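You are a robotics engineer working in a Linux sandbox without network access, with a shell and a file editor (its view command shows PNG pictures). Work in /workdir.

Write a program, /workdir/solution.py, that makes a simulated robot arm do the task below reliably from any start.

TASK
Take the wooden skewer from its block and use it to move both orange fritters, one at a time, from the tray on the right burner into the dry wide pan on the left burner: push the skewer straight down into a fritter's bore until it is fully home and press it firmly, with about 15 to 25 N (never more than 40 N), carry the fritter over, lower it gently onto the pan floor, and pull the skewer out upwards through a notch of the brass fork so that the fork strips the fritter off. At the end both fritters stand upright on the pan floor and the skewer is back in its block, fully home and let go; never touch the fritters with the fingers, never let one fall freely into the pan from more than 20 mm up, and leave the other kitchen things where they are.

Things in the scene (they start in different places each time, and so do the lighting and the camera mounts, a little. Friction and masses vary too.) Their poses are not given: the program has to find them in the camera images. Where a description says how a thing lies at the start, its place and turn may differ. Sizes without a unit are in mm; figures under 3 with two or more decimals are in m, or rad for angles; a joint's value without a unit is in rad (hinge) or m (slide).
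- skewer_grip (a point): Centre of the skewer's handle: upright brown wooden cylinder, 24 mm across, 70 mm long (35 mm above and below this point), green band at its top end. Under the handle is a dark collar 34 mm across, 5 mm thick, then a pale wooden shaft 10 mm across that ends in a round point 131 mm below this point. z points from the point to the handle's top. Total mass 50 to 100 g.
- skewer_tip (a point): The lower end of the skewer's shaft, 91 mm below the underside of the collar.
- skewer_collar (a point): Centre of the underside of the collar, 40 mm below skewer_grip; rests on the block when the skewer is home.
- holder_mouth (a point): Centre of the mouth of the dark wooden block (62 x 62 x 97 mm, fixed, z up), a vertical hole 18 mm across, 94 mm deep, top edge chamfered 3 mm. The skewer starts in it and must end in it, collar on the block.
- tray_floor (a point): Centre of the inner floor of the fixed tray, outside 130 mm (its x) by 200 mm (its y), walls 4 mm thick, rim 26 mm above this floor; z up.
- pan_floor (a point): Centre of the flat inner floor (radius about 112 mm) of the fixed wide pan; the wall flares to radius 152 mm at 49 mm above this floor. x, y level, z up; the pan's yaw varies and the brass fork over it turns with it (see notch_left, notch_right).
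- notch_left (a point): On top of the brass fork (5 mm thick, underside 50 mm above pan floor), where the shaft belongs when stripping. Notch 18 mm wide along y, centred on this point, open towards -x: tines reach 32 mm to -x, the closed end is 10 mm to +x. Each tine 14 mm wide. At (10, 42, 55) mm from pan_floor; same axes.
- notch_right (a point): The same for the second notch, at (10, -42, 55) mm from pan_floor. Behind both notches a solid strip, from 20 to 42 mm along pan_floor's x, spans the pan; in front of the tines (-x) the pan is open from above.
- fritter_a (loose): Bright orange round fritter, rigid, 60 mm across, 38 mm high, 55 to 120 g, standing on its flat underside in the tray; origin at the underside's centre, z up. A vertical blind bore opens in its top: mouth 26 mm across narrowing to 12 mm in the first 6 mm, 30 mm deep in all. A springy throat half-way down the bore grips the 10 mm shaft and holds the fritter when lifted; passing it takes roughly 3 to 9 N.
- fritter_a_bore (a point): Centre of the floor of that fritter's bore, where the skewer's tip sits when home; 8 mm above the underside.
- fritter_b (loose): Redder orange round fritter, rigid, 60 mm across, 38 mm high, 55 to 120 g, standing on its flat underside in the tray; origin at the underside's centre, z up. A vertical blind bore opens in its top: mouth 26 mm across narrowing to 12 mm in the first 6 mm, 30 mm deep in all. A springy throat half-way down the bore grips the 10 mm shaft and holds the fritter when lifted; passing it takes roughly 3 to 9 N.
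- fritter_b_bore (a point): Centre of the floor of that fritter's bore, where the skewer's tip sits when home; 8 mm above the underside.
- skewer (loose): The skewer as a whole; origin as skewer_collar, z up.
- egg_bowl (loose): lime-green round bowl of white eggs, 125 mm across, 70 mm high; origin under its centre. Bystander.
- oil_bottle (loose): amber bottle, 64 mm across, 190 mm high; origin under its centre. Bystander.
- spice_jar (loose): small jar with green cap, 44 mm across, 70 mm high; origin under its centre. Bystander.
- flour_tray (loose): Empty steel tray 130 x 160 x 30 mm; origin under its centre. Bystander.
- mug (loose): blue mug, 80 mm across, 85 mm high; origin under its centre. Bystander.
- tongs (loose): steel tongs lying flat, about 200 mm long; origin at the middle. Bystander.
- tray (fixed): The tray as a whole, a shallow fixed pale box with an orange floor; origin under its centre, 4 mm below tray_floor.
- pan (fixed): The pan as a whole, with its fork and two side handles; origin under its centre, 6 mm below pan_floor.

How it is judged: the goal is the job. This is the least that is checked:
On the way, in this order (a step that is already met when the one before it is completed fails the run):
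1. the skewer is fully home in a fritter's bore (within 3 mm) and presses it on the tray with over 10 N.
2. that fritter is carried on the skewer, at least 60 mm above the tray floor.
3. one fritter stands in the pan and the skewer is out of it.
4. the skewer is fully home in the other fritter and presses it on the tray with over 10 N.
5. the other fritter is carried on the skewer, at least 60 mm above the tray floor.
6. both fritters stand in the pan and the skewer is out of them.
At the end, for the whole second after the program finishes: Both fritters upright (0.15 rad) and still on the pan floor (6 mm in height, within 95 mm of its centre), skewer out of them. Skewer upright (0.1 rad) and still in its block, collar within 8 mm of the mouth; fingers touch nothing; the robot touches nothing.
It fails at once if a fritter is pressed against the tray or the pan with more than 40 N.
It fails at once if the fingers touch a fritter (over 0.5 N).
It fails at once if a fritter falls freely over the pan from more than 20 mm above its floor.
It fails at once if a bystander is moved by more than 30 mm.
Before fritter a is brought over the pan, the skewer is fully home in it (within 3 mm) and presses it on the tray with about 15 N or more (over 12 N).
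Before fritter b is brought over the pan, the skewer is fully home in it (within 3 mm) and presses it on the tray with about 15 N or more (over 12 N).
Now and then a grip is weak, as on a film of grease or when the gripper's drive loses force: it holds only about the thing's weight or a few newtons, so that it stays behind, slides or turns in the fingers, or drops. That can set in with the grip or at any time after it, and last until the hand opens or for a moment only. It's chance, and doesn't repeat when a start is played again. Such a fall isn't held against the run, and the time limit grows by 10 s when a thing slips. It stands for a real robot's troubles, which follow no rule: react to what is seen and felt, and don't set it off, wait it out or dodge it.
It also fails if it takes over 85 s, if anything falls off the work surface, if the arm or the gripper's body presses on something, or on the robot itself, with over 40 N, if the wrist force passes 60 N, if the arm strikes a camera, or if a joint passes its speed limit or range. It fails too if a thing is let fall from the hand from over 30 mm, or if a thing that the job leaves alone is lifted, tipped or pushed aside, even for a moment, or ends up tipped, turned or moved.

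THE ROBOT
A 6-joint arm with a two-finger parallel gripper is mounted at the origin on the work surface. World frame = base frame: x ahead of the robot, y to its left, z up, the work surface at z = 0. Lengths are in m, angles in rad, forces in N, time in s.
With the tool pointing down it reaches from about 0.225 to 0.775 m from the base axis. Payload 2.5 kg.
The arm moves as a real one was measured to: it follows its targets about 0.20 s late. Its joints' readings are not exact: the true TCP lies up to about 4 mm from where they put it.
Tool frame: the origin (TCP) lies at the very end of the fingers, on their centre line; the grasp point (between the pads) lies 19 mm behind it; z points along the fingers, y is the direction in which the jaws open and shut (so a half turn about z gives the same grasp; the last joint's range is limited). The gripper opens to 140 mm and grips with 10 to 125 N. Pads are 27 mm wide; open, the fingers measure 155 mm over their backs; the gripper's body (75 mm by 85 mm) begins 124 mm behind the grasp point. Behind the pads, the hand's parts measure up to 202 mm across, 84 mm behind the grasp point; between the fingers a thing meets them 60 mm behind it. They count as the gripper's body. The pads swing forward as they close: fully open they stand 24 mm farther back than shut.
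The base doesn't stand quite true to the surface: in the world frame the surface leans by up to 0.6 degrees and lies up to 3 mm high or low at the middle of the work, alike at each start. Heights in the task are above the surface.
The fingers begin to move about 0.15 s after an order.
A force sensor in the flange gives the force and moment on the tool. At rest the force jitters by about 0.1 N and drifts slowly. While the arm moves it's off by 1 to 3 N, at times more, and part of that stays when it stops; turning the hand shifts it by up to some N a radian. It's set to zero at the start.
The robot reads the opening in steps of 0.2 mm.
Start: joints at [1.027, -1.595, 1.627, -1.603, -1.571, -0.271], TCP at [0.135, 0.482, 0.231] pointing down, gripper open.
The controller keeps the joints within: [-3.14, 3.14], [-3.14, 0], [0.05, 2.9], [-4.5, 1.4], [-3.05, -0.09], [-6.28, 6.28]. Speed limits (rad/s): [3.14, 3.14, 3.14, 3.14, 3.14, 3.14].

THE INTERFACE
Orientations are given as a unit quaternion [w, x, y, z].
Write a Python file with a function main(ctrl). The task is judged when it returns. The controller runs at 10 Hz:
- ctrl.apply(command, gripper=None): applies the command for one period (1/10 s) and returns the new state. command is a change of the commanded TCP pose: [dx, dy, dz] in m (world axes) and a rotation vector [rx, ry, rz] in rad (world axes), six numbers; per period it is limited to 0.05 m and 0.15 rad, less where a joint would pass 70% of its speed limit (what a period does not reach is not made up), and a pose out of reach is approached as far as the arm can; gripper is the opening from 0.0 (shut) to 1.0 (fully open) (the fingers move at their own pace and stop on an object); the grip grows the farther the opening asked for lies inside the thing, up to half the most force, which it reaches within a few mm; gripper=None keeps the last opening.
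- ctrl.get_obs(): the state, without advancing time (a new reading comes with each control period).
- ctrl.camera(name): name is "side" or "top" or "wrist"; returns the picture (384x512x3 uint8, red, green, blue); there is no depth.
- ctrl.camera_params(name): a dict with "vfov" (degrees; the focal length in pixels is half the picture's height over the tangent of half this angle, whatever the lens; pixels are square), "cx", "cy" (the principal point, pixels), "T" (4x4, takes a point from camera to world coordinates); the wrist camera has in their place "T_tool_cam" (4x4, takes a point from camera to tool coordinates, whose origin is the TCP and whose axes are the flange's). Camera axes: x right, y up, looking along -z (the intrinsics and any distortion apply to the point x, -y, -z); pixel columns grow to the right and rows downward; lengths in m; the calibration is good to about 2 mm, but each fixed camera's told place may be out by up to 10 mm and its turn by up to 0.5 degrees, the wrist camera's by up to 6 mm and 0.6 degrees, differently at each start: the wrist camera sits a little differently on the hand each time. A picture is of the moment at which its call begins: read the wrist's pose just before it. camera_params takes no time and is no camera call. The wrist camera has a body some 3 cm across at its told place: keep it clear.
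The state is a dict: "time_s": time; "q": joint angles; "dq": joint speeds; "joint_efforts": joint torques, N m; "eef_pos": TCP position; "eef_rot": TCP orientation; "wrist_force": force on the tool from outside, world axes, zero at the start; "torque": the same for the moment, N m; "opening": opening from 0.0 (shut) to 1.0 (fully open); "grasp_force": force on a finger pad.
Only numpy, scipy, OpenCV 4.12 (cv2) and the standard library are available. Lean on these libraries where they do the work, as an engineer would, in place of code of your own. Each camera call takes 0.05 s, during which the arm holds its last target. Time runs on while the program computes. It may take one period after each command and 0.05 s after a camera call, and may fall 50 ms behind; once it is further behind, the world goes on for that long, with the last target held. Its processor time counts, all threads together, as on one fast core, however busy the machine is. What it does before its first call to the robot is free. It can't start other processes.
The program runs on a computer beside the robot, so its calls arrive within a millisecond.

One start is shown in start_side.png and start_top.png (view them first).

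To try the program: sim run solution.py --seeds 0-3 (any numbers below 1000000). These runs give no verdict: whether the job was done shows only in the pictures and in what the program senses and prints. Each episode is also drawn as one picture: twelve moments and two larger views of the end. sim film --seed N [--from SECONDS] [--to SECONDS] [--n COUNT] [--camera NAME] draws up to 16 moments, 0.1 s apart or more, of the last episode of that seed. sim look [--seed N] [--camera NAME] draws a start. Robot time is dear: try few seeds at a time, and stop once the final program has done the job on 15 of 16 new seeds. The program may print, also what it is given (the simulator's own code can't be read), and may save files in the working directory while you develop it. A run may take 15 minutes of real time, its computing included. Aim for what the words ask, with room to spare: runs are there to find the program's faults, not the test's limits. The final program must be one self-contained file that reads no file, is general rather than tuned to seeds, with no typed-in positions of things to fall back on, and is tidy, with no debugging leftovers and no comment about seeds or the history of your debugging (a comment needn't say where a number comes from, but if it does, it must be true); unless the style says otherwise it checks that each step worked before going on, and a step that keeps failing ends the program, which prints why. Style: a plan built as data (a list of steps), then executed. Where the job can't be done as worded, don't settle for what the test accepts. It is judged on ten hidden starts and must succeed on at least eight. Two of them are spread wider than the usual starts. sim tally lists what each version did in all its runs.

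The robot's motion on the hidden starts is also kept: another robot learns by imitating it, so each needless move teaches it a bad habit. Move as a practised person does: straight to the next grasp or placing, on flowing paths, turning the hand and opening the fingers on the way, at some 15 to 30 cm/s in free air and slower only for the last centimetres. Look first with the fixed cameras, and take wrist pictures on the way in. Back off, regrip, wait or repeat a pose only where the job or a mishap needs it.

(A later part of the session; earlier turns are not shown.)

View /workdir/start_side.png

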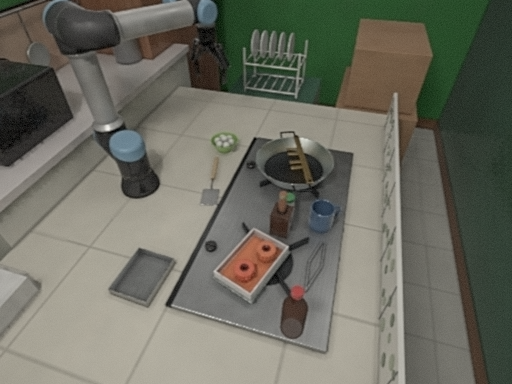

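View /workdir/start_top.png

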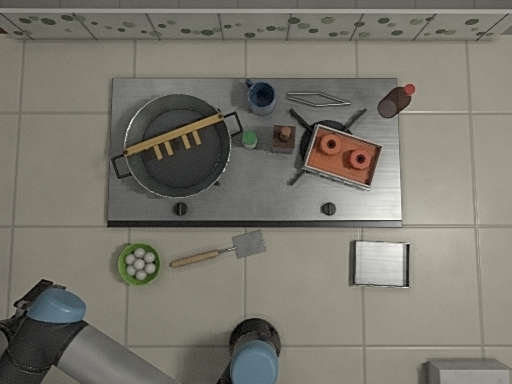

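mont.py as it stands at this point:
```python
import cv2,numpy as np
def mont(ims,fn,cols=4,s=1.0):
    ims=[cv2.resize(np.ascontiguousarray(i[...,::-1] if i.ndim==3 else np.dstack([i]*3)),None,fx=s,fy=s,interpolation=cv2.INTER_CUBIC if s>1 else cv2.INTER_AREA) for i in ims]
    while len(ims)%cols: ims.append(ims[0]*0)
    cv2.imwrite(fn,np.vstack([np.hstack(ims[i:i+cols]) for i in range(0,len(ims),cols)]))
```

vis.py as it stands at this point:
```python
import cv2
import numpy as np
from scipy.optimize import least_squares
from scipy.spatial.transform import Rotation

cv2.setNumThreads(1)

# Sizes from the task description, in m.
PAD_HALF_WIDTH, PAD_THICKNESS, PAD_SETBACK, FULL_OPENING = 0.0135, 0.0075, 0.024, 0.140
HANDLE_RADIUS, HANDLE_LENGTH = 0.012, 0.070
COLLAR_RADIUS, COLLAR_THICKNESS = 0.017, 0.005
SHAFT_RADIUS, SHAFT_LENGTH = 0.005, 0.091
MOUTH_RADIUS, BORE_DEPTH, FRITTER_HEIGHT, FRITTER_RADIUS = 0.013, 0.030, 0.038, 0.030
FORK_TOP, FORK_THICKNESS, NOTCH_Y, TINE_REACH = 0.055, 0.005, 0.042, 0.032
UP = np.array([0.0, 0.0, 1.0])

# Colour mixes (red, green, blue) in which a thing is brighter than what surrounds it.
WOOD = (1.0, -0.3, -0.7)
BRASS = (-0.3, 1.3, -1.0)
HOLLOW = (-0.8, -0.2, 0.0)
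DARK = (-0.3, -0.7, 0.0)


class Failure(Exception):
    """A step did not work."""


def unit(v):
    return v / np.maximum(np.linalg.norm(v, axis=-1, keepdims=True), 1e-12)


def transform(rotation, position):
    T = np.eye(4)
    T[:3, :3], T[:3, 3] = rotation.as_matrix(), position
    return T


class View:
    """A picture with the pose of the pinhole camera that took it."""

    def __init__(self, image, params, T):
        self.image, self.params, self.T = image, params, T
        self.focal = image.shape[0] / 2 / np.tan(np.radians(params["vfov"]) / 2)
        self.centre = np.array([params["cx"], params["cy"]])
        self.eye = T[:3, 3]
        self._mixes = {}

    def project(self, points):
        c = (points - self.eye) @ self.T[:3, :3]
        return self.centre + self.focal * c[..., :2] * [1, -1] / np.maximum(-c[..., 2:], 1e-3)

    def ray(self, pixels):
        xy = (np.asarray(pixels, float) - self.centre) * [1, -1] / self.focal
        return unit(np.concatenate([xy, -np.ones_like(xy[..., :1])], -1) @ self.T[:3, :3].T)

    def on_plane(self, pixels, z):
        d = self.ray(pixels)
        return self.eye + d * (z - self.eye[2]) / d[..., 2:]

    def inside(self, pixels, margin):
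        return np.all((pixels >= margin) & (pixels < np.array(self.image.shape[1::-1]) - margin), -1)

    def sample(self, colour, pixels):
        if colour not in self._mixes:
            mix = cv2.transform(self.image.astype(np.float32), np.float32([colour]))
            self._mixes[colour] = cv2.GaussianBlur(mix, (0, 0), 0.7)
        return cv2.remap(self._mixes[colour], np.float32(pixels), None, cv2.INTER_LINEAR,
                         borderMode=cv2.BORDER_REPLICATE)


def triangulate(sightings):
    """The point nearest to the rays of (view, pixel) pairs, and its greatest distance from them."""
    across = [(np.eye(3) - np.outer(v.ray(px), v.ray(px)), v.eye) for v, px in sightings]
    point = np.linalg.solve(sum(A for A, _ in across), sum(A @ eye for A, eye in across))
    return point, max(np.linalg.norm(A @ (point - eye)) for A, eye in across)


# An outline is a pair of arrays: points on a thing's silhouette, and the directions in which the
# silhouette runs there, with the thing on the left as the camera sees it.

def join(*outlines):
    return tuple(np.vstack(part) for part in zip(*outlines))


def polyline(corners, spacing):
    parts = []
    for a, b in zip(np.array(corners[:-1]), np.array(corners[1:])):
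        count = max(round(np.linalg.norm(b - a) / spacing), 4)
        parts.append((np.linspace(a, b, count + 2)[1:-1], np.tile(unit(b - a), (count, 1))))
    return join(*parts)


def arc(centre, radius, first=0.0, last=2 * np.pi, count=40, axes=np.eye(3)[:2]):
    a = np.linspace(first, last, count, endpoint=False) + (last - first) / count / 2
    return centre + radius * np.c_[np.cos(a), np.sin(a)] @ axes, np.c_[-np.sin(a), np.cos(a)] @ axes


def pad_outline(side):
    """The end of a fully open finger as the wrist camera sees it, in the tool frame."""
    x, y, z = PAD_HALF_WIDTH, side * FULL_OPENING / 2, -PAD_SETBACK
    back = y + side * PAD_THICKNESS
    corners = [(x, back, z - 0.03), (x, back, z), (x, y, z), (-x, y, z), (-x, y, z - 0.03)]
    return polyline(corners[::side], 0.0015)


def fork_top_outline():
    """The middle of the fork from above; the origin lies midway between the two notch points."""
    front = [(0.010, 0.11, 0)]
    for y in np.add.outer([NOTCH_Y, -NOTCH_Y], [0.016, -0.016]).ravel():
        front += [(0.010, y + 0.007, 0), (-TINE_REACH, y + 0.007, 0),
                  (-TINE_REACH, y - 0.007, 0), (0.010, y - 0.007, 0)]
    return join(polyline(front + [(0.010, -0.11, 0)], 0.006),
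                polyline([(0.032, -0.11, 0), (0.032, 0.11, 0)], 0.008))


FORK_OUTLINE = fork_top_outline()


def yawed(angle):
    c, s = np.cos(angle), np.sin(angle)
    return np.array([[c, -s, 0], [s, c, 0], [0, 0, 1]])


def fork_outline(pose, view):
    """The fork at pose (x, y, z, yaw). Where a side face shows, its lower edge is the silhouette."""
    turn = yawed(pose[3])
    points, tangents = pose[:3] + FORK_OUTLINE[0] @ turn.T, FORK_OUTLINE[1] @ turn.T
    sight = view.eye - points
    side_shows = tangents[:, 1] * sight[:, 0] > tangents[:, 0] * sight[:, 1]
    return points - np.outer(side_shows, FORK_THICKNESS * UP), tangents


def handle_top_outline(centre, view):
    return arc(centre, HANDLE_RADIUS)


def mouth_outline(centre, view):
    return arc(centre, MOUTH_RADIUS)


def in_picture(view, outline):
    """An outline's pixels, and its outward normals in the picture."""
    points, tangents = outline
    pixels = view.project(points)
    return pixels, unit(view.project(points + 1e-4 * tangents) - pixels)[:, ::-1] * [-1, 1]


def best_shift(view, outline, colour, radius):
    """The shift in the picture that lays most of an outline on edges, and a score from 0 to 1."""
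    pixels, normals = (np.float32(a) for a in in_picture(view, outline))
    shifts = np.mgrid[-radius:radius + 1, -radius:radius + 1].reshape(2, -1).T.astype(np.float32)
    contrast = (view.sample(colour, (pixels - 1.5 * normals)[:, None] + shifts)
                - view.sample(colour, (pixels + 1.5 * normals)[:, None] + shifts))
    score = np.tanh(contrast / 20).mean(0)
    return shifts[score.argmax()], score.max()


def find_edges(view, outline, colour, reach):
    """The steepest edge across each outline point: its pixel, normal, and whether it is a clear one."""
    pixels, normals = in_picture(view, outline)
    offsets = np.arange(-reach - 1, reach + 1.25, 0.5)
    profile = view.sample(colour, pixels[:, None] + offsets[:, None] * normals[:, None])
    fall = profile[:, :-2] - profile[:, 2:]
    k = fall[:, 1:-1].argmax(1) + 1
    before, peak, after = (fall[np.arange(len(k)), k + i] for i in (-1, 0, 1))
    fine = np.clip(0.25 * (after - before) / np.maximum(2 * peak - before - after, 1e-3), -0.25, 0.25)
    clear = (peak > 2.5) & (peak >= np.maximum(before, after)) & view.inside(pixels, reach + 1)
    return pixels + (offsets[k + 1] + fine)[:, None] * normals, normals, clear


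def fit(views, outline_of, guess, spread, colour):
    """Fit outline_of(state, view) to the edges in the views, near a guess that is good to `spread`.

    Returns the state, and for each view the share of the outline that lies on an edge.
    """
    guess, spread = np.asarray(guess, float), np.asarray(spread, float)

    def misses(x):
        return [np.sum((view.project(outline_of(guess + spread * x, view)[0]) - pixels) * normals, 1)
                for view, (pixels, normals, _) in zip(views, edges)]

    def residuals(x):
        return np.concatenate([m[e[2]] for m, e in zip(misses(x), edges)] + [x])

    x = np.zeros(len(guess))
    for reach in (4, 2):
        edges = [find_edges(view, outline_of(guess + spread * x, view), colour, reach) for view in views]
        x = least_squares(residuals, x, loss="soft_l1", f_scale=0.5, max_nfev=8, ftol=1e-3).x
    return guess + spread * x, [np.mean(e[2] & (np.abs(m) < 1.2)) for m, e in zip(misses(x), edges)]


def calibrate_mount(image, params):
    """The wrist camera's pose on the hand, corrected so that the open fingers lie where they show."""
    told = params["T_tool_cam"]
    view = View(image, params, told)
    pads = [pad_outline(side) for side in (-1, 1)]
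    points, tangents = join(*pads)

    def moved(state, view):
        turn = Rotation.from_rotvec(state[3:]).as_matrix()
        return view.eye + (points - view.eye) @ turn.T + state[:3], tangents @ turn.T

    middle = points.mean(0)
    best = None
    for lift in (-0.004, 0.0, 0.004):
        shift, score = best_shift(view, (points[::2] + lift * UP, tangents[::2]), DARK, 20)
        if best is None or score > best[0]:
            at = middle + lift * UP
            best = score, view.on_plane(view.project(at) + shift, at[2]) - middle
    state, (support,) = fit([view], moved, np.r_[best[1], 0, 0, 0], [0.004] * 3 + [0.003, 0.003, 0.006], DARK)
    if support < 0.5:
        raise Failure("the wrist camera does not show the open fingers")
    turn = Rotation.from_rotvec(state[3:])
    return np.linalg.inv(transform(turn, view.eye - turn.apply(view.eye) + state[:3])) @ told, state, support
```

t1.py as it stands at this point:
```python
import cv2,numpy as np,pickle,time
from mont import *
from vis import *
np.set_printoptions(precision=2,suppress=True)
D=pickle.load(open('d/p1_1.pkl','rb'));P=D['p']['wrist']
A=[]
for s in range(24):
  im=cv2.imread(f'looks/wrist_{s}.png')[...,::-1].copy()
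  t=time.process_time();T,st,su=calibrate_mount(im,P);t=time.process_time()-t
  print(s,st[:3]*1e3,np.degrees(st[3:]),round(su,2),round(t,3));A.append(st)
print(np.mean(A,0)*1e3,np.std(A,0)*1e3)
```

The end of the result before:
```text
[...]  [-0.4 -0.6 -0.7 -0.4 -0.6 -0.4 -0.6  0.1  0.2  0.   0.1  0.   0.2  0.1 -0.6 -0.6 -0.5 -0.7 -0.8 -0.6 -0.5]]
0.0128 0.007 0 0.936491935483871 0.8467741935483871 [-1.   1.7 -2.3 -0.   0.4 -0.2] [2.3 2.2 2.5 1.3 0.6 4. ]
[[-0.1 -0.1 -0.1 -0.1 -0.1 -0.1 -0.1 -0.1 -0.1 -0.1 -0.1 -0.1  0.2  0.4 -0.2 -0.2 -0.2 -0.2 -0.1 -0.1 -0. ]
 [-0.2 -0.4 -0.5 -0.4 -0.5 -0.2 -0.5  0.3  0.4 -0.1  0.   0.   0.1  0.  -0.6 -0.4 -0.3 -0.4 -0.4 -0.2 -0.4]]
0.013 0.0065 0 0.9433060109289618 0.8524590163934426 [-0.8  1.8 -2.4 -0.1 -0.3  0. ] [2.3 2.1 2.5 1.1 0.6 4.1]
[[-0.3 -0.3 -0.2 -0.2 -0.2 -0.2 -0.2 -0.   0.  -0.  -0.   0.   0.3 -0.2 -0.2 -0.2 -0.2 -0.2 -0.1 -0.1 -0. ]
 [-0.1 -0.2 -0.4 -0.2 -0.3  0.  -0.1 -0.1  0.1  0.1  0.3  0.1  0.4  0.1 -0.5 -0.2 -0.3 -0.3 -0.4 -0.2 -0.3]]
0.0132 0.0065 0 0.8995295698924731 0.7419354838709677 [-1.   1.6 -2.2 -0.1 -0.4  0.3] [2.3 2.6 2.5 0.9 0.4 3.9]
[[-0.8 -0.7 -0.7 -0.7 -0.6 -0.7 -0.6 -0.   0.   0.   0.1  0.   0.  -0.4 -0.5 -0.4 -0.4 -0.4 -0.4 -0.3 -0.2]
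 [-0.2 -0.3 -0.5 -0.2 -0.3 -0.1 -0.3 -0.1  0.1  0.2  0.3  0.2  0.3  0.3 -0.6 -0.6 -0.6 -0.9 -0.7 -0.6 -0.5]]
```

```bash
cd /workdir; python3 - <<'E'
s=open('vis.py').read()
s=s.replace("0.0135, 0.0075, 0.024","0.013, 0.0066, 0.024")
s=s[:s.index('def fit(views')]
s+='''def fit(view, outline_of, guess, spread, colour):
    """Fit outline_of(state, view) to the edges in a view, near a guess that is good to `spread`.

    Returns the state and the share of the outline that lies on an edge.
    """
    guess, spread = np.asarray(guess, float), np.asarray(spread, float)

    def misses(x):
        return np.sum((view.project(outline_of(guess + spread * x, view)[0]) - pixels) * normals, 1)

    x = np.zeros(len(guess))
    for reach in (4, 2):
        pixels, normals, clear = find_edges(view, outline_of(guess + spread * x, view), colour, reach)
        x = least_squares(lambda x: np.r_[misses(x)[clear], x], x, loss="soft_l1", f_scale=0.5,
                          max_nfev=8, ftol=1e-3).x
    return guess + spread * x, np.mean(clear & (np.abs(misses(x)) < 1.2))


def search(view, outline_of, guesses, colour, radius):
    """The best of some states (a position first), each moved level to where its outline shows best."""
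    found = []
    for guess in guesses:
        points, tangents = outline_of(guess, view)
        every = max(len(points) // 30, 1)
        shift, score = best_shift(view, (points[::every], tangents[::every]), colour, radius)
        found.append((score, np.r_[view.on_plane(view.project(guess[:3]) + shift, guess[2]), guess[3:]]))
    score, state = max(found, key=lambda f: f[0])
    return state, score


def calibrate_mount(image, params):
    """The wrist camera's pose on the hand, corrected so that the open fingers lie where they show."""
    view = View(image, params, params["T_tool_cam"])
    points, tangents = join(pad_outline(-1), pad_outline(1))
    middle = points.mean(0)

    def pads(state, view):
        turn = yawed(state[3])
        return state[:3] + (points - middle) @ turn.T, tangents @ turn.T

    guess, _ = search(view, pads, [np.r_[middle + dz * UP, 0] for dz in (-0.004, 0, 0.004)], DARK, 20)
    state, support = fit(view, pads, guess, [0.004, 0.004, 0.004, 0.006], DARK)
    if support < 0.5:
        raise Failure("the wrist camera does not show the open fingers")
    turn = yawed(-state[3])
    return transform(turn, middle - turn @ state[:3]) @ view.T


class Landmark:
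    """A thing's position (and yaw, if it has one), sharpened by each wrist picture that shows it."""

    def __init__(self, name, state, doubt, outline_of, colour, size_error):
        self.name, self.outline_of, self.colour, self.size_error = name, outline_of, colour, size_error
        self.state, self.cov = np.array(state, float), np.diag(np.square(doubt))
        self.sightings = 0

    @property
    def position(self):
        return self.state[:3]

    def observe(self, view):
        """Update from a view; returns whether the thing was found in it."""
        if view.inside(view.project(self.outline_of(self.state, view)[0]), 8).mean() < 0.9:
            return False
        distance = np.linalg.norm(self.position - view.eye)
        along = (self.position - view.eye) / distance
        across = np.eye(3) - np.outer(along, along)
        cov = self.cov + np.eye(3) * 0.0007 ** 2
        radius = np.clip(4 + 2 * np.sqrt(np.trace(across @ cov)) * view.focal / distance, 6, 32)
        depth = np.sqrt(along @ cov @ along)
        steps = np.linspace(-2, 2, 5) if depth > 0.01 else [0.0]
        guesses = [np.r_[self.position + k * depth * along, self.state[3:]] for k in steps]
        guess, _ = search(view, self.outline_of, guesses, self.colour, int(radius))
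        state, support = fit(view, self.outline_of, guess, [0.01, 0.01, 0.02, 0.05][:len(guess)], self.colour)
        along = unit(state[:3] - view.eye)
        noise = np.eye(3) * 0.0005 ** 2 + np.outer(along, along) * (self.size_error * distance) ** 2
        surprise, weight = state[:3] - self.position, np.linalg.inv(cov + noise)
        self.dbg = (state, support, surprise @ weight @ surprise)
        if support < 0.6 or surprise @ weight @ surprise > 30:
            return False
        self.state = np.r_[self.position + cov @ weight @ surprise, state[3:]]
        self.cov = cov - cov @ weight @ cov
        self.sightings += 1
        return True


def blobs(view, hues, saturation, least_area):
    """The pixels of each patch within a range of hues (degrees), the largest first."""
    hsv = cv2.cvtColor(cv2.GaussianBlur(view.image, (0, 0), 0.8).astype(np.float32), cv2.COLOR_RGB2HSV)
    mask = ((hsv[..., 0] - hues[0]) % 360 < hues[1] - hues[0]) & (hsv[..., 1] > saturation) & (hsv[..., 2] > 20)
    contours, _ = cv2.findContours(mask.astype(np.uint8), cv2.RETR_EXTERNAL, cv2.CHAIN_APPROX_NONE)
    contours = sorted((c for c in contours if cv2.contourArea(c) >= least_area), key=cv2.contourArea, reverse=True)
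    return [np.argwhere(cv2.drawContours(np.zeros(mask.shape, np.uint8), [c], 0, 1, -1))[:, ::-1] for c in contours]


def bore_pixels(view):
    """The two bores in a fixed camera's picture: dark spots ringed by bright orange."""
    rgb = view.image.astype(np.float32)
    red, orange = rgb[..., 0], cv2.GaussianBlur(rgb[..., 0] - rgb[..., 1], (0, 0), 1.0)
    ring = cv2.circle(np.zeros((13, 13), np.uint8), (6, 6), 6, 1)
    pit = cv2.erode(cv2.GaussianBlur(red, (0, 0), 1.0), ring) - cv2.GaussianBlur(red, (0, 0), 1.6)
    score = cv2.GaussianBlur(np.maximum(pit, 0) * (cv2.erode(orange, ring) > 15), (0, 0), 1.5)
    found = []
    for _ in range(2):
        _, peak, _, pixel = cv2.minMaxLoc(score)
        if peak < 3:
            raise Failure("a fixed camera does not show both fritters' bores")
        found.append(pixel)
        cv2.circle(score, pixel, 12, 0, -1)
    return found


def survey(top, side):
    """Rough places of the handle's top, the bores' mouths and the fork, from the fixed cameras."""
    above, beside = bore_pixels(top), bore_pixels(side)
    pairings = [[triangulate([(top, a), (side, b)]) for a, b in zip(above, order)] for order in (beside, beside[::-1])]
    mouths = [point for point, _ in min(pairings, key=lambda p: abs(p[0][0][2] - p[1][0][2]) + p[0][1] + p[1][1])]
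    tray = np.mean(mouths, 0) - FRITTER_HEIGHT * UP

    level = tray[2] + FORK_TOP
    guesses = []
    for blob in blobs(top, (25, 62), 0.27, 250)[:4]:
        points = top.on_plane(blob, level)
        length = np.linalg.eigh(np.cov(points[:, :2].T))[1][:, 1]
        guesses += [np.r_[points.mean(0), np.arctan2(-s * length[0], s * length[1])] for s in (-1, 1)]
    fork, score = search(top, fork_outline, guesses, BRASS, 12) if guesses else (None, 0)
    if score < 0.35:
        raise Failure("the top camera does not show the fork")
    fork, _ = fit(top, fork_outline, fork, [0.01, 0.01, 0.001, 0.05], BRASS)

    level = tray[2] + BLOCK_HEIGHT / 2
    blocks = [top.on_plane(b.mean(0), level) for b in blobs(top, (-20, 40), 0.2, 200) if len(b) < 1500]
    blocks = [b for b in blocks if np.linalg.norm(b[:2] - tray[:2]) > 0.09]
    if not blocks:
        raise Failure("the top camera does not show the skewer's block")
    block = min(blocks, key=lambda b: np.linalg.norm(b - (tray + fork[:3]) / 2))
    return block + (COLLAR_THICKNESS + HANDLE_LENGTH + 0.02) * UP, mouths, fork, score
'''
s=s.replace('''def transform(rotation, position):
    T = np.eye(4)
    T[:3, :3], T[:3, 3] = rotation.as_matrix(), position''','''def transform(turn, position):
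    T = np.eye(4)
    T[:3, :3], T[:3, 3] = turn, position''').replace("UP = np","BLOCK_HEIGHT = 0.097\nUP = np",1)
open('vis.py','w').write(s)
E
cat > t3.py <<'E'
import cv2,numpy as np,pickle,time
from mont import *
from vis import *
np.set_printoptions(precision=4,suppress=True,linewidth=200)
D=pickle.load(open('d/p1_1.pkl','rb'));P=D['p']
ims=[]
for s in range(24):
  top,side=[View(cv2.imread(f'looks/{c}_{s}.png')[...,::-1].copy(),P[c],P[c]['T']) for c in('top','side')]
  t=time.process_time()
  try: h,m,f,sc=survey(top,side)
  except Failure as e: print(s,e);continue
  print(s,h,m,f,round(sc,2),round(time.process_time()-t,3))
  im=top.image.copy();im2=side.image.copy()
  for p in top.project(np.vstack([fork_outline(f,top)[0][::3],h,m])): cv2.circle(im,tuple(np.int32(p+.5)),1,(0,255,255),-1)
  for p in bore_pixels(side):cv2.circle(im2,p,1,(0,255,255),-1)
  ims.append(np.hstack([im[70:240,100:410],im2[170:340,200:320]]))
mont(ims,'m1.png',4,1.1)
for k in(1,2):
  D=pickle.load(open(f'd/p1_{k}.pkl','rb'));P=D['p']
  top,side=[View(D['im'][c],P[c],P[c]['T']) for c in('top','side')]
  h,m,f,sc=survey(top,side);print(h,m,f)
  M=calibrate_mount(D['im']['wrist'],P['wrist'])
  L=[Landmark('handle',h,[.012,.012,.02],handle_top_outline,WOOD,.025)]+[Landmark('m%d'%i,x,[.012,.012,.015],mouth_outline,HOLLOW,.06) for i,x in enumerate(m)]+[Landmark('fork',f,[.012,.012,.015],fork_outline,BRASS,.008)]
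  for l in L:
   for i,(o,im) in enumerate(D['shots']):
    v=View(im,P['wrist'],transform(Rotation.from_quat(o['eef_rot'],scalar_first=True).as_matrix(),o['eef_pos'])@M)
    l.dbg=None;t=time.process_time();ok=l.observe(v)
    if l.dbg: print(l.name,i,ok,l.state,l.dbg[0],'%.2f %.1f t%.3f'%(*l.dbg[1:],time.process_time()-t))
E
python3 t3.py
```

View /workdir/m1.png

```text
0 [ 0.5092 -0.0097  0.185 ] [array([ 0.5458, -0.1677,  0.0785]), array([ 0.5996, -0.2576,  0.0806])] [ 0.6046  0.2372  0.0971 -0.4023] 0.72 0.097
1 [ 0.555  -0.0224  0.1687] [array([ 0.5345, -0.2737,  0.0646]), array([ 0.5508, -0.1866,  0.0618])] [0.5888 0.271  0.0804 0.3615] 0.55 0.071
2 [ 0.5801 -0.0327  0.1901] [array([ 0.5696, -0.1641,  0.0853]), array([ 0.5364, -0.2499,  0.0839])] [ 0.6449  0.1953  0.1018 -0.3656] 0.73 0.074
3 [ 0.502  -0.0521  0.1976] [array([ 0.5708, -0.2102,  0.0905]), array([ 0.529 , -0.2932,  0.0937])] [0.59   0.1992 0.1091 0.0239] 0.78 0.075
4 [ 0.4562 -0.0308  0.1863] [array([ 0.5738, -0.1971,  0.077 ]), array([ 0.5442, -0.2813,  0.0845])] [ 0.6146  0.2178  0.0977 -0.3704] 0.65 0.084
5 [ 0.5746 -0.0447  0.1565] [array([ 0.5226, -0.27  ,  0.0498]), array([ 0.5679, -0.1915,  0.0523])] [ 0.6262  0.2666  0.0687 -0.1814] 0.7 0.076
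6 [ 0.4467 -0.0106  0.1587] [array([ 0.6012, -0.1759,  0.0506]), array([ 0.5683, -0.2571,  0.0558])] [ 0.5991  0.2439  0.0707 -0.1336] 0.53 0.078
7 [ 0.4302 -0.0273  0.2006] [array([ 0.5401, -0.1812,  0.0925]), array([ 0.5543, -0.2747,  0.0977])] [ 0.6068  0.233   0.1122 -0.2633] 0.78 0.073
8 [0.4932 0.0565 0.1573] [array([ 0.5554, -0.2751,  0.0536]), array([ 0.589 , -0.1794,  0.0499])] [0.6023 0.2853 0.0693 0.1782] 0.59 0.074
9 [0.4801 0.0281 0.1751] [array([ 0.526 , -0.1681,  0.071 ]), array([ 0.5784, -0.2444,  0.0682])] [0.609  0.2353 0.0868 0.2286] 0.64 0.079
10 [ 0.5057 -0.0022  0.1819] [array([ 0.5688, -0.2832,  0.0759]), array([ 0.5434, -0.1997,  0.0768])] [ 0.6506  0.2271  0.0937 -0.3335] 0.65 0.077
11 [ 0.5791 -0.0061  0.1785] [array([ 0.5689, -0.1876,  0.0697]), array([ 0.5154, -0.2629,  0.0762])] [ 0.5654  0.2187  0.09   -0.3866] 0.64 0.085
12 [0.4885 0.0045 0.1601] [array([ 0.5106, -0.2848,  0.0523]), array([ 0.5666, -0.1983,  0.0568])] [ 0.5888  0.2725  0.072  -0.2869] 0.72 0.077
13 [0.4526 0.006  0.1684] [array([ 0.5511, -0.1613,  0.0625]), array([ 0.4994, -0.2502,  0.0632])] [ 0.6253  0.2563  0.0802 -0.2008] 0.74 0.078
14 [ 0.598  -0.0442  0.1817] [array([ 0.5554, -0.1816,  0.0742]), array([ 0.5876, -0.2695,  0.0782])] [0.6424 0.2422 0.0935 0.2504] 0.72 0.079
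15 [0.4543 0.013  0.1918] [array([ 0.5551, -0.3041,  0.087 ]), array([ 0.5695, -0.2072,  0.0857])] [ 0.6192  0.23    0.1033 -0.4003] 0.6 0.087
16 [ 0.4452 -0.0059  0.2026] [array([ 0.5564, -0.2098,  0.0975]), array([ 0.5608, -0.3031,  0.0966])] [ 0.5756  0.2145  0.1138 -0.1164] 0.69 0.078
17 [0.4294 0.0445 0.2156] [array([ 0.5456, -0.2035,  0.1097]), array([ 0.5604, -0.2941,  0.1105])] [ 0.6198  0.1974  0.1271 -0.1431] 0.66 0.078
18 [ 0.6343 -0.005   0.2132] [array([ 0.5875, -0.1969,  0.1058]), array([ 0.6089, -0.2802,  0.1096])] [ 0.6079  0.2225  0.1245 -0.382 ] 0.64 0.085
19 [ 0.5093 -0.003   0.1321] [array([ 0.5431, -0.2623,  0.0289]), array([ 0.5409, -0.156 ,  0.0242])] [ 0.594   0.2794  0.0441 -0.3727] 0.56 0.075
20 [ 0.6015 -0.0213  0.1552] [array([ 0.5494, -0.1942,  0.0505]), array([ 0.5989, -0.2768,  0.0489])] [ 0.6017  0.2583  0.0672 -0.0043] 0.53 0.083
21 [0.5578 0.0046 0.144 ] [array([ 0.5693, -0.251 ,  0.0387]), array([ 0.5722, -0.142 ,  0.0382])] [ 0.6102  0.2734  0.0561 -0.3347] 0.75 0.078
22 [ 0.511  -0.0534  0.1637] [array([ 0.5803, -0.2709,  0.0606]), array([ 0.5288, -0.1832,  0.0559])] [0.5934 0.2187 0.0757 0.1144] 0.82 0.078
23 [ 0.443  -0.0294  0.1791] [array([ 0.5849, -0.1644,  0.0735]), array([ 0.5498, -0.2557,  0.0736])] [ 0.6304  0.237   0.0907 -0.3513] 0.65 0.078
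[ 0.5548 -0.0226  0.1687] [array([ 0.5508, -0.1866,  0.0618]), array([ 0.5345, -0.2737,  0.0646])] [0.5888 0.271  0.0804 0.3604]
handle 6 True [ 0.5566 -0.036   0.1879] [ 0.5566 -0.0358  0.1884] 1.00 2.2 t0.056
handle 7 True [ 0.556  -0.0348  0.1909] [ 0.5552 -0.0353  0.1873] 0.95 1.1 t0.014
handle 8 True [ 0.5557 -0.0345  0.1913] [ 0.5545 -0.0344  0.1872] 1.00 0.6 t0.017
handle 9 True [ 0.5555 -0.0344  0.191 ] [ 0.5544 -0.0342  0.1872] 1.00 0.3 t0.013
handle 10 True [ 0.5554 -0.0343  0.1907] [ 0.5543 -0.0339  0.1865] 1.00 0.4 t0.014
handle 11 True [ 0.5555 -0.0341  0.1908] [ 0.5549 -0.0333  0.1886] 1.00 0.2 t0.015
handle 16 True [ 0.5555 -0.034   0.1913] [ 0.5559 -0.0347  0.1929] 1.00 0.2 t0.014
handle 17 True [ 0.5555 -0.0339  0.1911] [ 0.5549 -0.0335  0.1885] 1.00 0.1 t0.014
handle 18 True [ 0.5559 -0.0344  0.1915] [ 0.5553 -0.0354  0.1878] 1.00 0.8 t0.011
m0 7 True [ 0.5559 -0.2     0.0826] [ 0.5589 -0.1857  0.1093] 1.00 4.6 t0.055
m0 8 True [ 0.5564 -0.1972  0.088 ] [ 0.5607 -0.1874  0.1111] 1.00 1.2 t0.019
m0 9 True [ 0.5566 -0.1969  0.089 ] [ 0.5608 -0.1888  0.1095] 1.00 0.9 t0.014
m0 10 True [ 0.5567 -0.1966  0.0901] [ 0.5607 -0.1894  0.1098] 1.00 0.8 t0.016
m0 11 True [ 0.5564 -0.1973  0.0892] [ 0.5607 -0.1932  0.1106] 1.00 1.1 t0.013
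m0 12 True [ 0.556  -0.1976  0.0888] [ 0.5601 -0.198   0.1103] 1.00 1.2 t0.016
m0 13 True [ 0.5558 -0.1977  0.0889] [ 0.5599 -0.2003  0.1108] 1.00 1.0 t0.015
m0 14 True [ 0.5559 -0.1978  0.0891] [ 0.5599 -0.2003  0.1096] 1.00 0.8 t0.014
m0 15 True [ 0.5559 -0.1977  0.0894] [ 0.56   -0.1997  0.1111] 1.00 1.0 t0.016
m0 16 True [ 0.5561 -0.1975  0.0895] [ 0.5601 -0.1963  0.1113] 1.00 1.0 t0.016
m0 17 True [ 0.5563 -0.1972  0.0888] [ 0.5601 -0.19    0.1113] 1.00 1.4 t0.016
m1 8 False [ 0.5345 -0.2737  0.0646] [ 0.544 -0.274  0.103] 0.55 3.6 t0.054
m1 9 True [ 0.5399 -0.2863  0.0849] [ 0.5459 -0.2708  0.1097] 0.75 4.2 t0.053
m1 10 True [ 0.5409 -0.2838  0.0889] [ 0.5458 -0.2718  0.1091] 1.00 0.9 t0.014
m1 11 True [ 0.5406 -0.284   0.0891] [ 0.5459 -0.2747  0.1111] 1.00 1.1 t0.017
m1 12 True [ 0.5402 -0.2842  0.0889] [ 0.5448 -0.2801  0.1088] 1.00 1.0 t0.014
m1 13 True [ 0.54   -0.2843  0.0891] [ 0.5449 -0.282   0.1101] 1.00 1.0 t0.014
m1 14 True [ 0.5401 -0.2843  0.0894] [ 0.5451 -0.2821  0.1107] 1.00 0.9 t0.012
m1 15 True [ 0.5402 -0.2841  0.0898] [ 0.5452 -0.2813  0.1112] 1.00 0.9 t0.013
m1 16 True [ 0.5403 -0.2839  0.0896] [ 0.545  -0.278   0.1105] 1.00 1.0 t0.014
m1 17 True [ 0.5406 -0.2838  0.089 ] [ 0.5448 -0.2732  0.1084] 1.00 1.3 t0.015
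fork 19 True [0.5911 0.2544 0.1059 0.3628] [0.5911 0.2539 0.1074 0.3628] 0.98 5.0 t0.052
fork 20 True [0.5912 0.2542 0.1067 0.3639] [0.5912 0.2541 0.1074 0.3639] 1.00 0.1 t0.017
fork 21 True [0.5913 0.2541 0.1068 0.3636] [0.5913 0.2541 0.107  0.3636] 1.00 0.0 t0.014
[ 0.5923 -0.0466  0.1996] [array([ 0.5887, -0.179 ,  0.0935]), array([ 0.5581, -0.2664,  0.0947])] [ 0.6476  0.1822  0.1112 -0.3252]
handle 6 True [ 0.584  -0.0485  0.1937] [ 0.584  -0.0489  0.1928] 1.00 0.6 t0.053
handle 7 True [ 0.5836 -0.0483  0.1941] [ 0.5827 -0.0489  0.1896] 0.90 0.7 t0.014
handle 8 True [ 0.5834 -0.0481  0.1941] [ 0.5814 -0.0479  0.1877] 1.00 1.1 t0.017
handle 9 True [ 0.583  -0.0478  0.1938] [ 0.5808 -0.0473  0.1869] 1.00 1.2 t0.017
handle 10 True [ 0.5827 -0.048   0.1932] [ 0.5808 -0.0475  0.1873] 1.00 1.0 t0.014
handle 11 True [ 0.5823 -0.0484  0.1926] [ 0.5824 -0.0487  0.1931] 1.00 0.5 t0.014
handle 12 True [ 0.5822 -0.0486  0.1925] [ 0.5828 -0.0503  0.1956] 1.00 0.3 t0.013
handle 16 True [ 0.5825 -0.0472  0.193 ] [ 0.5826 -0.047   0.1937] 1.00 4.1 t0.013
handle 17 True [ 0.5825 -0.0462  0.192 ] [ 0.5823 -0.0458  0.1904] 1.00 1.3 t0.016
handle 18 True [ 0.5831 -0.0466  0.1926] [ 0.5831 -0.0472  0.1912] 1.00 1.0 t0.014
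m0 7 True [ 0.5831 -0.1777  0.0991] [ 0.5848 -0.1722  0.1113] 1.00 0.7 t0.053
m0 8 True [ 0.5828 -0.1796  0.0958] [ 0.5865 -0.174   0.1127] 1.00 0.9 t0.019
m0 9 True [ 0.583  -0.1795  0.0963] [ 0.5866 -0.1748  0.1118] 1.00 0.5 t0.013
m0 10 True [ 0.5829 -0.1799  0.0965] [ 0.5862 -0.176   0.1112] 1.00 0.9 t0.016
m0 11 True [ 0.5817 -0.1819  0.0924] [ 0.5847 -0.1801  0.1087] 1.00 2.7 t0.017
m0 12 True [ 0.5811 -0.1826  0.0907] [ 0.5834 -0.1836  0.1065] 1.00 1.0 t0.019
m0 13 True [ 0.581  -0.1824  0.0914] [ 0.5835 -0.185   0.1103] 1.00 0.8 t0.016
m0 14 True [ 0.5811 -0.1824  0.0916] [ 0.5833 -0.1849  0.1084] 1.00 0.5 t0.015
m0 15 True [ 0.581  -0.1819  0.0919] [ 0.5833 -0.1839  0.1093] 1.00 1.2 t0.016
m0 16 True [ 0.5811 -0.1809  0.0906] [ 0.5831 -0.1802  0.1064] 1.00 2.3 t0.018
m0 17 True [ 0.5812 -0.1804  0.0891] [ 0.5831 -0.1755  0.1056] 1.00 1.6 t0.016
m0 18 True [ 0.5816 -0.1802  0.0889] [ 0.5834 -0.1693  0.1077] 1.00 1.1 t0.017
m1 8 True [ 0.5539 -0.2641  0.101 ] [ 0.5582 -0.2558  0.1156] 1.00 0.8 t0.045
m1 9 True [ 0.5545 -0.2633  0.1027] [ 0.5581 -0.2573  0.114 ] 1.00 0.3 t0.013
m1 10 True [ 0.5543 -0.264   0.1027] [ 0.5577 -0.2584  0.114 ] 1.00 1.0 t0.014
m1 11 True [ 0.5512 -0.2696  0.0935] [ 0.556  -0.2635  0.1113] 1.00 3.4 t0.012
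m1 12 True [ 0.5503 -0.2708  0.0915] [ 0.5547 -0.2674  0.1111] 1.00 1.3 t0.014
m1 13 True [ 0.5504 -0.2703  0.0925] [ 0.5543 -0.2686  0.111 ] 1.00 0.9 t0.016
m1 14 True [ 0.5505 -0.2702  0.0929] [ 0.5541 -0.2688  0.1098] 1.00 0.6 t0.016
m1 15 True [ 0.5505 -0.2697  0.0931] [ 0.5543 -0.2676  0.111 ] 1.00 1.1 t0.017
m1 16 True [ 0.5503 -0.2691  0.0914] [ 0.5537 -0.2645  0.108 ] 0.97 2.2 t0.016
m1 17 True [ 0.5503 -0.2689  0.0899] [ 0.5535 -0.2602  0.1063] 0.93 1.4 t0.014
```

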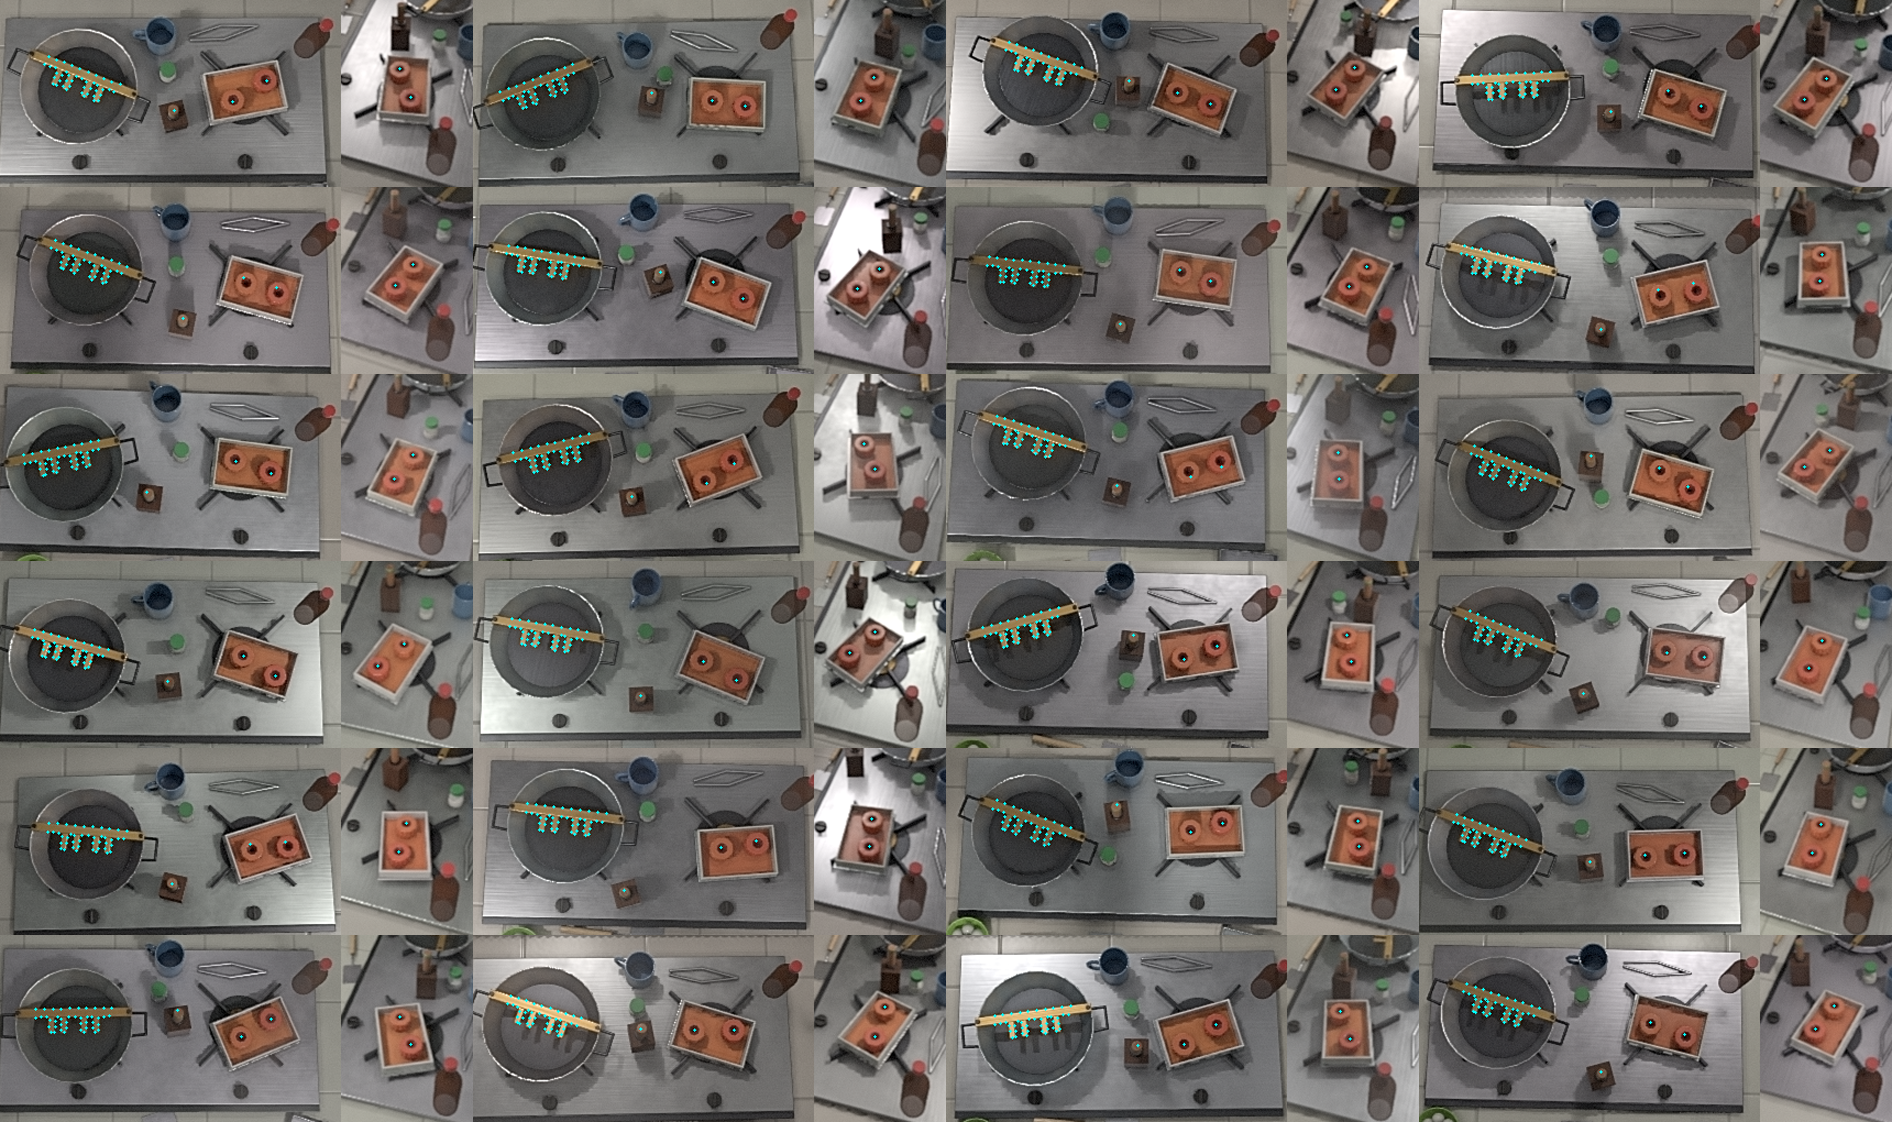

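```bash
cd /workdir; sed -i 's/FRITTER_RADIUS = 0.013, /FRITTER_RADIUS = 0.0137, /' vis.py; cat > exp_body.py <<'E'

import pickle
from collections import deque
def main(ctrl):
    D={'log':[],'shots':[]}
    try: run(ctrl,D)
    finally: pickle.dump(D,open('d/exp.pkl','wb'))
def run(ctrl,D):
    np.set_printoptions(precision=4,suppress=True)
    o=ctrl.get_obs()
    P=D['p']={n:ctrl.camera_params(n) for n in('side','top','wrist')}
    top,side=[View(ctrl.camera(c),P[c],P[c]['T']) for c in('top','side')]
    M=D['M']=calibrate_mount(ctrl.camera('wrist'),P['wrist'])
    h,m,f,_=survey(top,side)
    m.sort(key=lambda p:-p[1])
    H=Landmark('handle',h,[.012,.012,.02],handle_top_outline,WOOD,.025)
    B=[Landmark('m%d'%i,x,[.012,.012,.02],mouth_outline,HOLLOW,.03) for i,x in enumerate(m)]
    F=Landmark('fork',f,[.012,.012,.02],fork_outline,BRASS,.008)
    cmd=o['eef_pos'].copy();win=deque([cmd.copy()]*3,3)
    rot=Rotation.from_quat(o['eef_rot'],scalar_first=True);down=Rotation.from_quat([0,1,0,0],scalar_first=True)
    g=.42;tag=''
    def tick(goal,v):
        nonlocal o,cmd,rot
        d=goal-win[-1];n=np.linalg.norm(d);win.append(win[-1]+d*min(1,v*.1/max(n,1e-9)))
        new=np.mean(win,0);rv=(down*rot.inv()).as_rotvec();rv*=min(1,.07/max(np.linalg.norm(rv),1e-9));rot=Rotation.from_rotvec(rv)*rot
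        o=ctrl.apply(np.r_[new-cmd,rv],g);cmd=new;D['log'].append((tag,cmd,o));return n<=v*.1
    def shot(ls=()):
        im=ctrl.camera('wrist');D['shots'].append((tag,o,im))
        v=View(im,P['wrist'],transform(Rotation.from_quat(o['eef_rot'],scalar_first=True).as_matrix(),o['eef_pos'])@M)
        for l in ls:
            l.dbg=None;ok=l.observe(v)
            if l.dbg: print(tag,l.name,ok,l.state,l.dbg)
    def go(goal,v,ls=(),every=3):
        i=0
        while not tick(goal() if callable(goal) else goal,v):
            i+=1
            if i%every==0: shot(ls)
    def wait(n):
        for _ in range(n): tick(win[-1],.1)
    def push(goal,v,lim):
        f0=o['wrist_force'].copy()
        while not tick(goal,v):
            if np.linalg.norm(o['wrist_force']-f0)>lim:
                win.extend([cmd]*3);return True
        return False
    tag='app';go(lambda:H.position+.06*UP,.25,[H]+B);wait(2);shot([H]+B)
    go(H.position-.062*UP,.12);wait(4);shot();tag='grip';g=.1;wait(6);shot()
    off=H.position-o['eef_pos']-.166*UP;off[1]=0;home=cmd.copy();print('off',off)
    for k in(0,1):
        tag='up';hi=home[2]+.135;go(np.r_[cmd[:2],hi],.2);shot()
        tag='to';go(lambda:np.r_[(B[k].position-off)[:2],hi-.01],.2,B[k:]);
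        t=B[k].position-off;go(t+.01*UP,.1);wait(4);shot()
        tag='ins'
        if push(t-.022*UP,.025,13): print('blocked');return
        wait(4);tag='press';push(t-.04*UP,.004,14);wait(6);shot();print('depth',(t-o['eef_pos']))
        tag='lift';go(np.r_[cmd[:2],hi+.005],.15);shot()
        def pf(x,z): return F.position+yawed(F.state[3])@[x,.042*(1-2*k),z-.055+.008]-off
        tag='carry';go(lambda:np.r_[pf(-.072,0)[:2],hi+.005],.2,[F]);tag='low';go(lambda:pf(-.072,.02),.12,[F]);wait(3)
        push(pf(-.072,.006),.03,4);wait(3);shot();tag='slide'
        if push(pf(0,.006),.04,6): print('slide blocked');return
        wait(3);shot();tag='floor';push(pf(0,-.006),.005,4);wait(4);print('floor',o['eef_pos']-pf(0,0));shot()
        tag='strip'
        if push(pf(0,.06),.03,20): print('strip blocked');return
        shot()
    tag='back';go(np.r_[cmd[:2],hi],.2);go(np.r_[home[:2],hi],.2);go(home+.1*UP,.1);wait(4);shot()
    tag='in'
    if push(home+.004*UP,.04,6): print('blocked');return
    push(home-.004*UP,.005,4);wait(3);g=.42;wait(5);go(home+.09*UP,.15);wait(4);shot()
E
cat vis.py exp_body.py > exp.py; sim run exp.py --seeds 3
```

```text
seed 3: ran (50.35 s)
  peaks (forces smoothed over 0.04 s; joint_speed as a share of its limit): {'wrist_N': 53.52, 'joint_speed': 0.21}
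  printed:
    app handle True [ 0.4911 -0.0377  0.1944] (array([ 0.491 , -0.0372,  0.1956]), np.float64(1.0), np.float64(0.7752876965101513))
    app handle True [ 0.4911 -0.0396  0.1915] (array([ 0.4911, -0.0396,  0.1922]), np.float64(0.975), np.float64(0.8317352415564373))
    app handle True [ 0.4906 -0.0394  0.1925] (array([ 0.4901, -0.0394,  0.1912]), np.float64(0.95), np.float64(0.6616024809153501))
    app m0 True [ 0.5603 -0.1992  0.0877] (array([ 0.5603, -0.1986,  0.0892]), np.float64(1.0), np.float64(0.3097860848997142))
    off [-0.     0.    -0.104]
    to m0 True [ 0.5601 -0.1993  0.088 ] (array([ 0.56  , -0.1989,  0.0894]), np.float64(1.0), np.float64(0.14988778735038907))
    to m1 True [ 0.523  -0.2832  0.0897] (array([ 0.5232, -0.2824,  0.0911]), np.float64(1.0), np.float64(0.41029819878194745))
    to m0 True [ 0.5599 -0.1997  0.0874] (array([ 0.56  , -0.1996,  0.0883]), np.float64(1.0), np.float64(0.11288203337384206))
    to m1 True [ 0.5228 -0.284   0.0886] (array([ 0.5231, -0.2832,  0.0907]), np.float64(1.0), np.float64(0.1651095713888536))
    depth [-0.0005  0.0003  0.0235]
    carry fork True [0.5666 0.2156 0.1081 0.0698] (array([0.5666, 0.2157, 0.1079, 0.0698]), np.float64(0.8923076923076924), np.float64(0.47159250658923413))
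    carry fork True [0.5667 0.2158 0.108  0.07  ] (array([0.5667, 0.2158, 0.1081, 0.07  ]), np.float64(0.9923076923076923), np.float64(0.041467202930407496))
    low fork True [0.5667 0.2159 0.1076 0.07  ] (array([0.5667, 0.216 , 0.1073, 0.07  ]), np.float64(1.0), np.float64(0.052600215905494505))
    low fork True [0.5668 0.2158 0.1075 0.0699] (array([0.5668, 0.2158, 0.107 , 0.0699]), np.float64(1.0), np.float64(0.0735309191240373))
    floor [ 0.0002 -0.      0.0033]
    to m1 True [ 0.5228 -0.2842  0.088 ] (array([ 0.523 , -0.284 ,  0.0884]), np.float64(1.0), np.float64(0.06019283676381432))
    to m1 True [ 0.5225 -0.2848  0.0877] (array([ 0.523 , -0.2839,  0.0901]), np.float64(1.0), np.float64(0.3220819408934511))
    to m1 True [ 0.5223 -0.2848  0.0877] (array([ 0.5224, -0.2845,  0.0889]), np.float64(1.0), np.float64(0.16929382279949634))
    to m1 True [ 0.522  -0.2847  0.0879] (array([ 0.5223, -0.2845,  0.0899]), np.float64(1.0), np.float64(0.21132163281987806))
    depth [-0.0006  0.0002  0.0234]
    carry fork True [0.5666 0.2159 0.1075 0.0701] (array([0.5666, 0.216 , 0.1072, 0.0701]), np.float64(0.823076923076923), np.float64(0.051589100051593416))
    low fork True [0.5666 0.2158 0.1076 0.0698] (array([0.5666, 0.2157, 0.108 , 0.0698]), np.float64(0.9769230769230769), np.float64(0.03546438655391252))
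    low fork True [0.5667 0.2157 0.1076 0.0699] (array([0.5667, 0.2155, 0.1078, 0.0699]), np.float64(0.9846153846153847), np.float64(0.0737586983858559))
    floor [0.0002 0.     0.0036]
seed 3 drawn, picture: /workdir/pics/film_5_3.png
1 run
```

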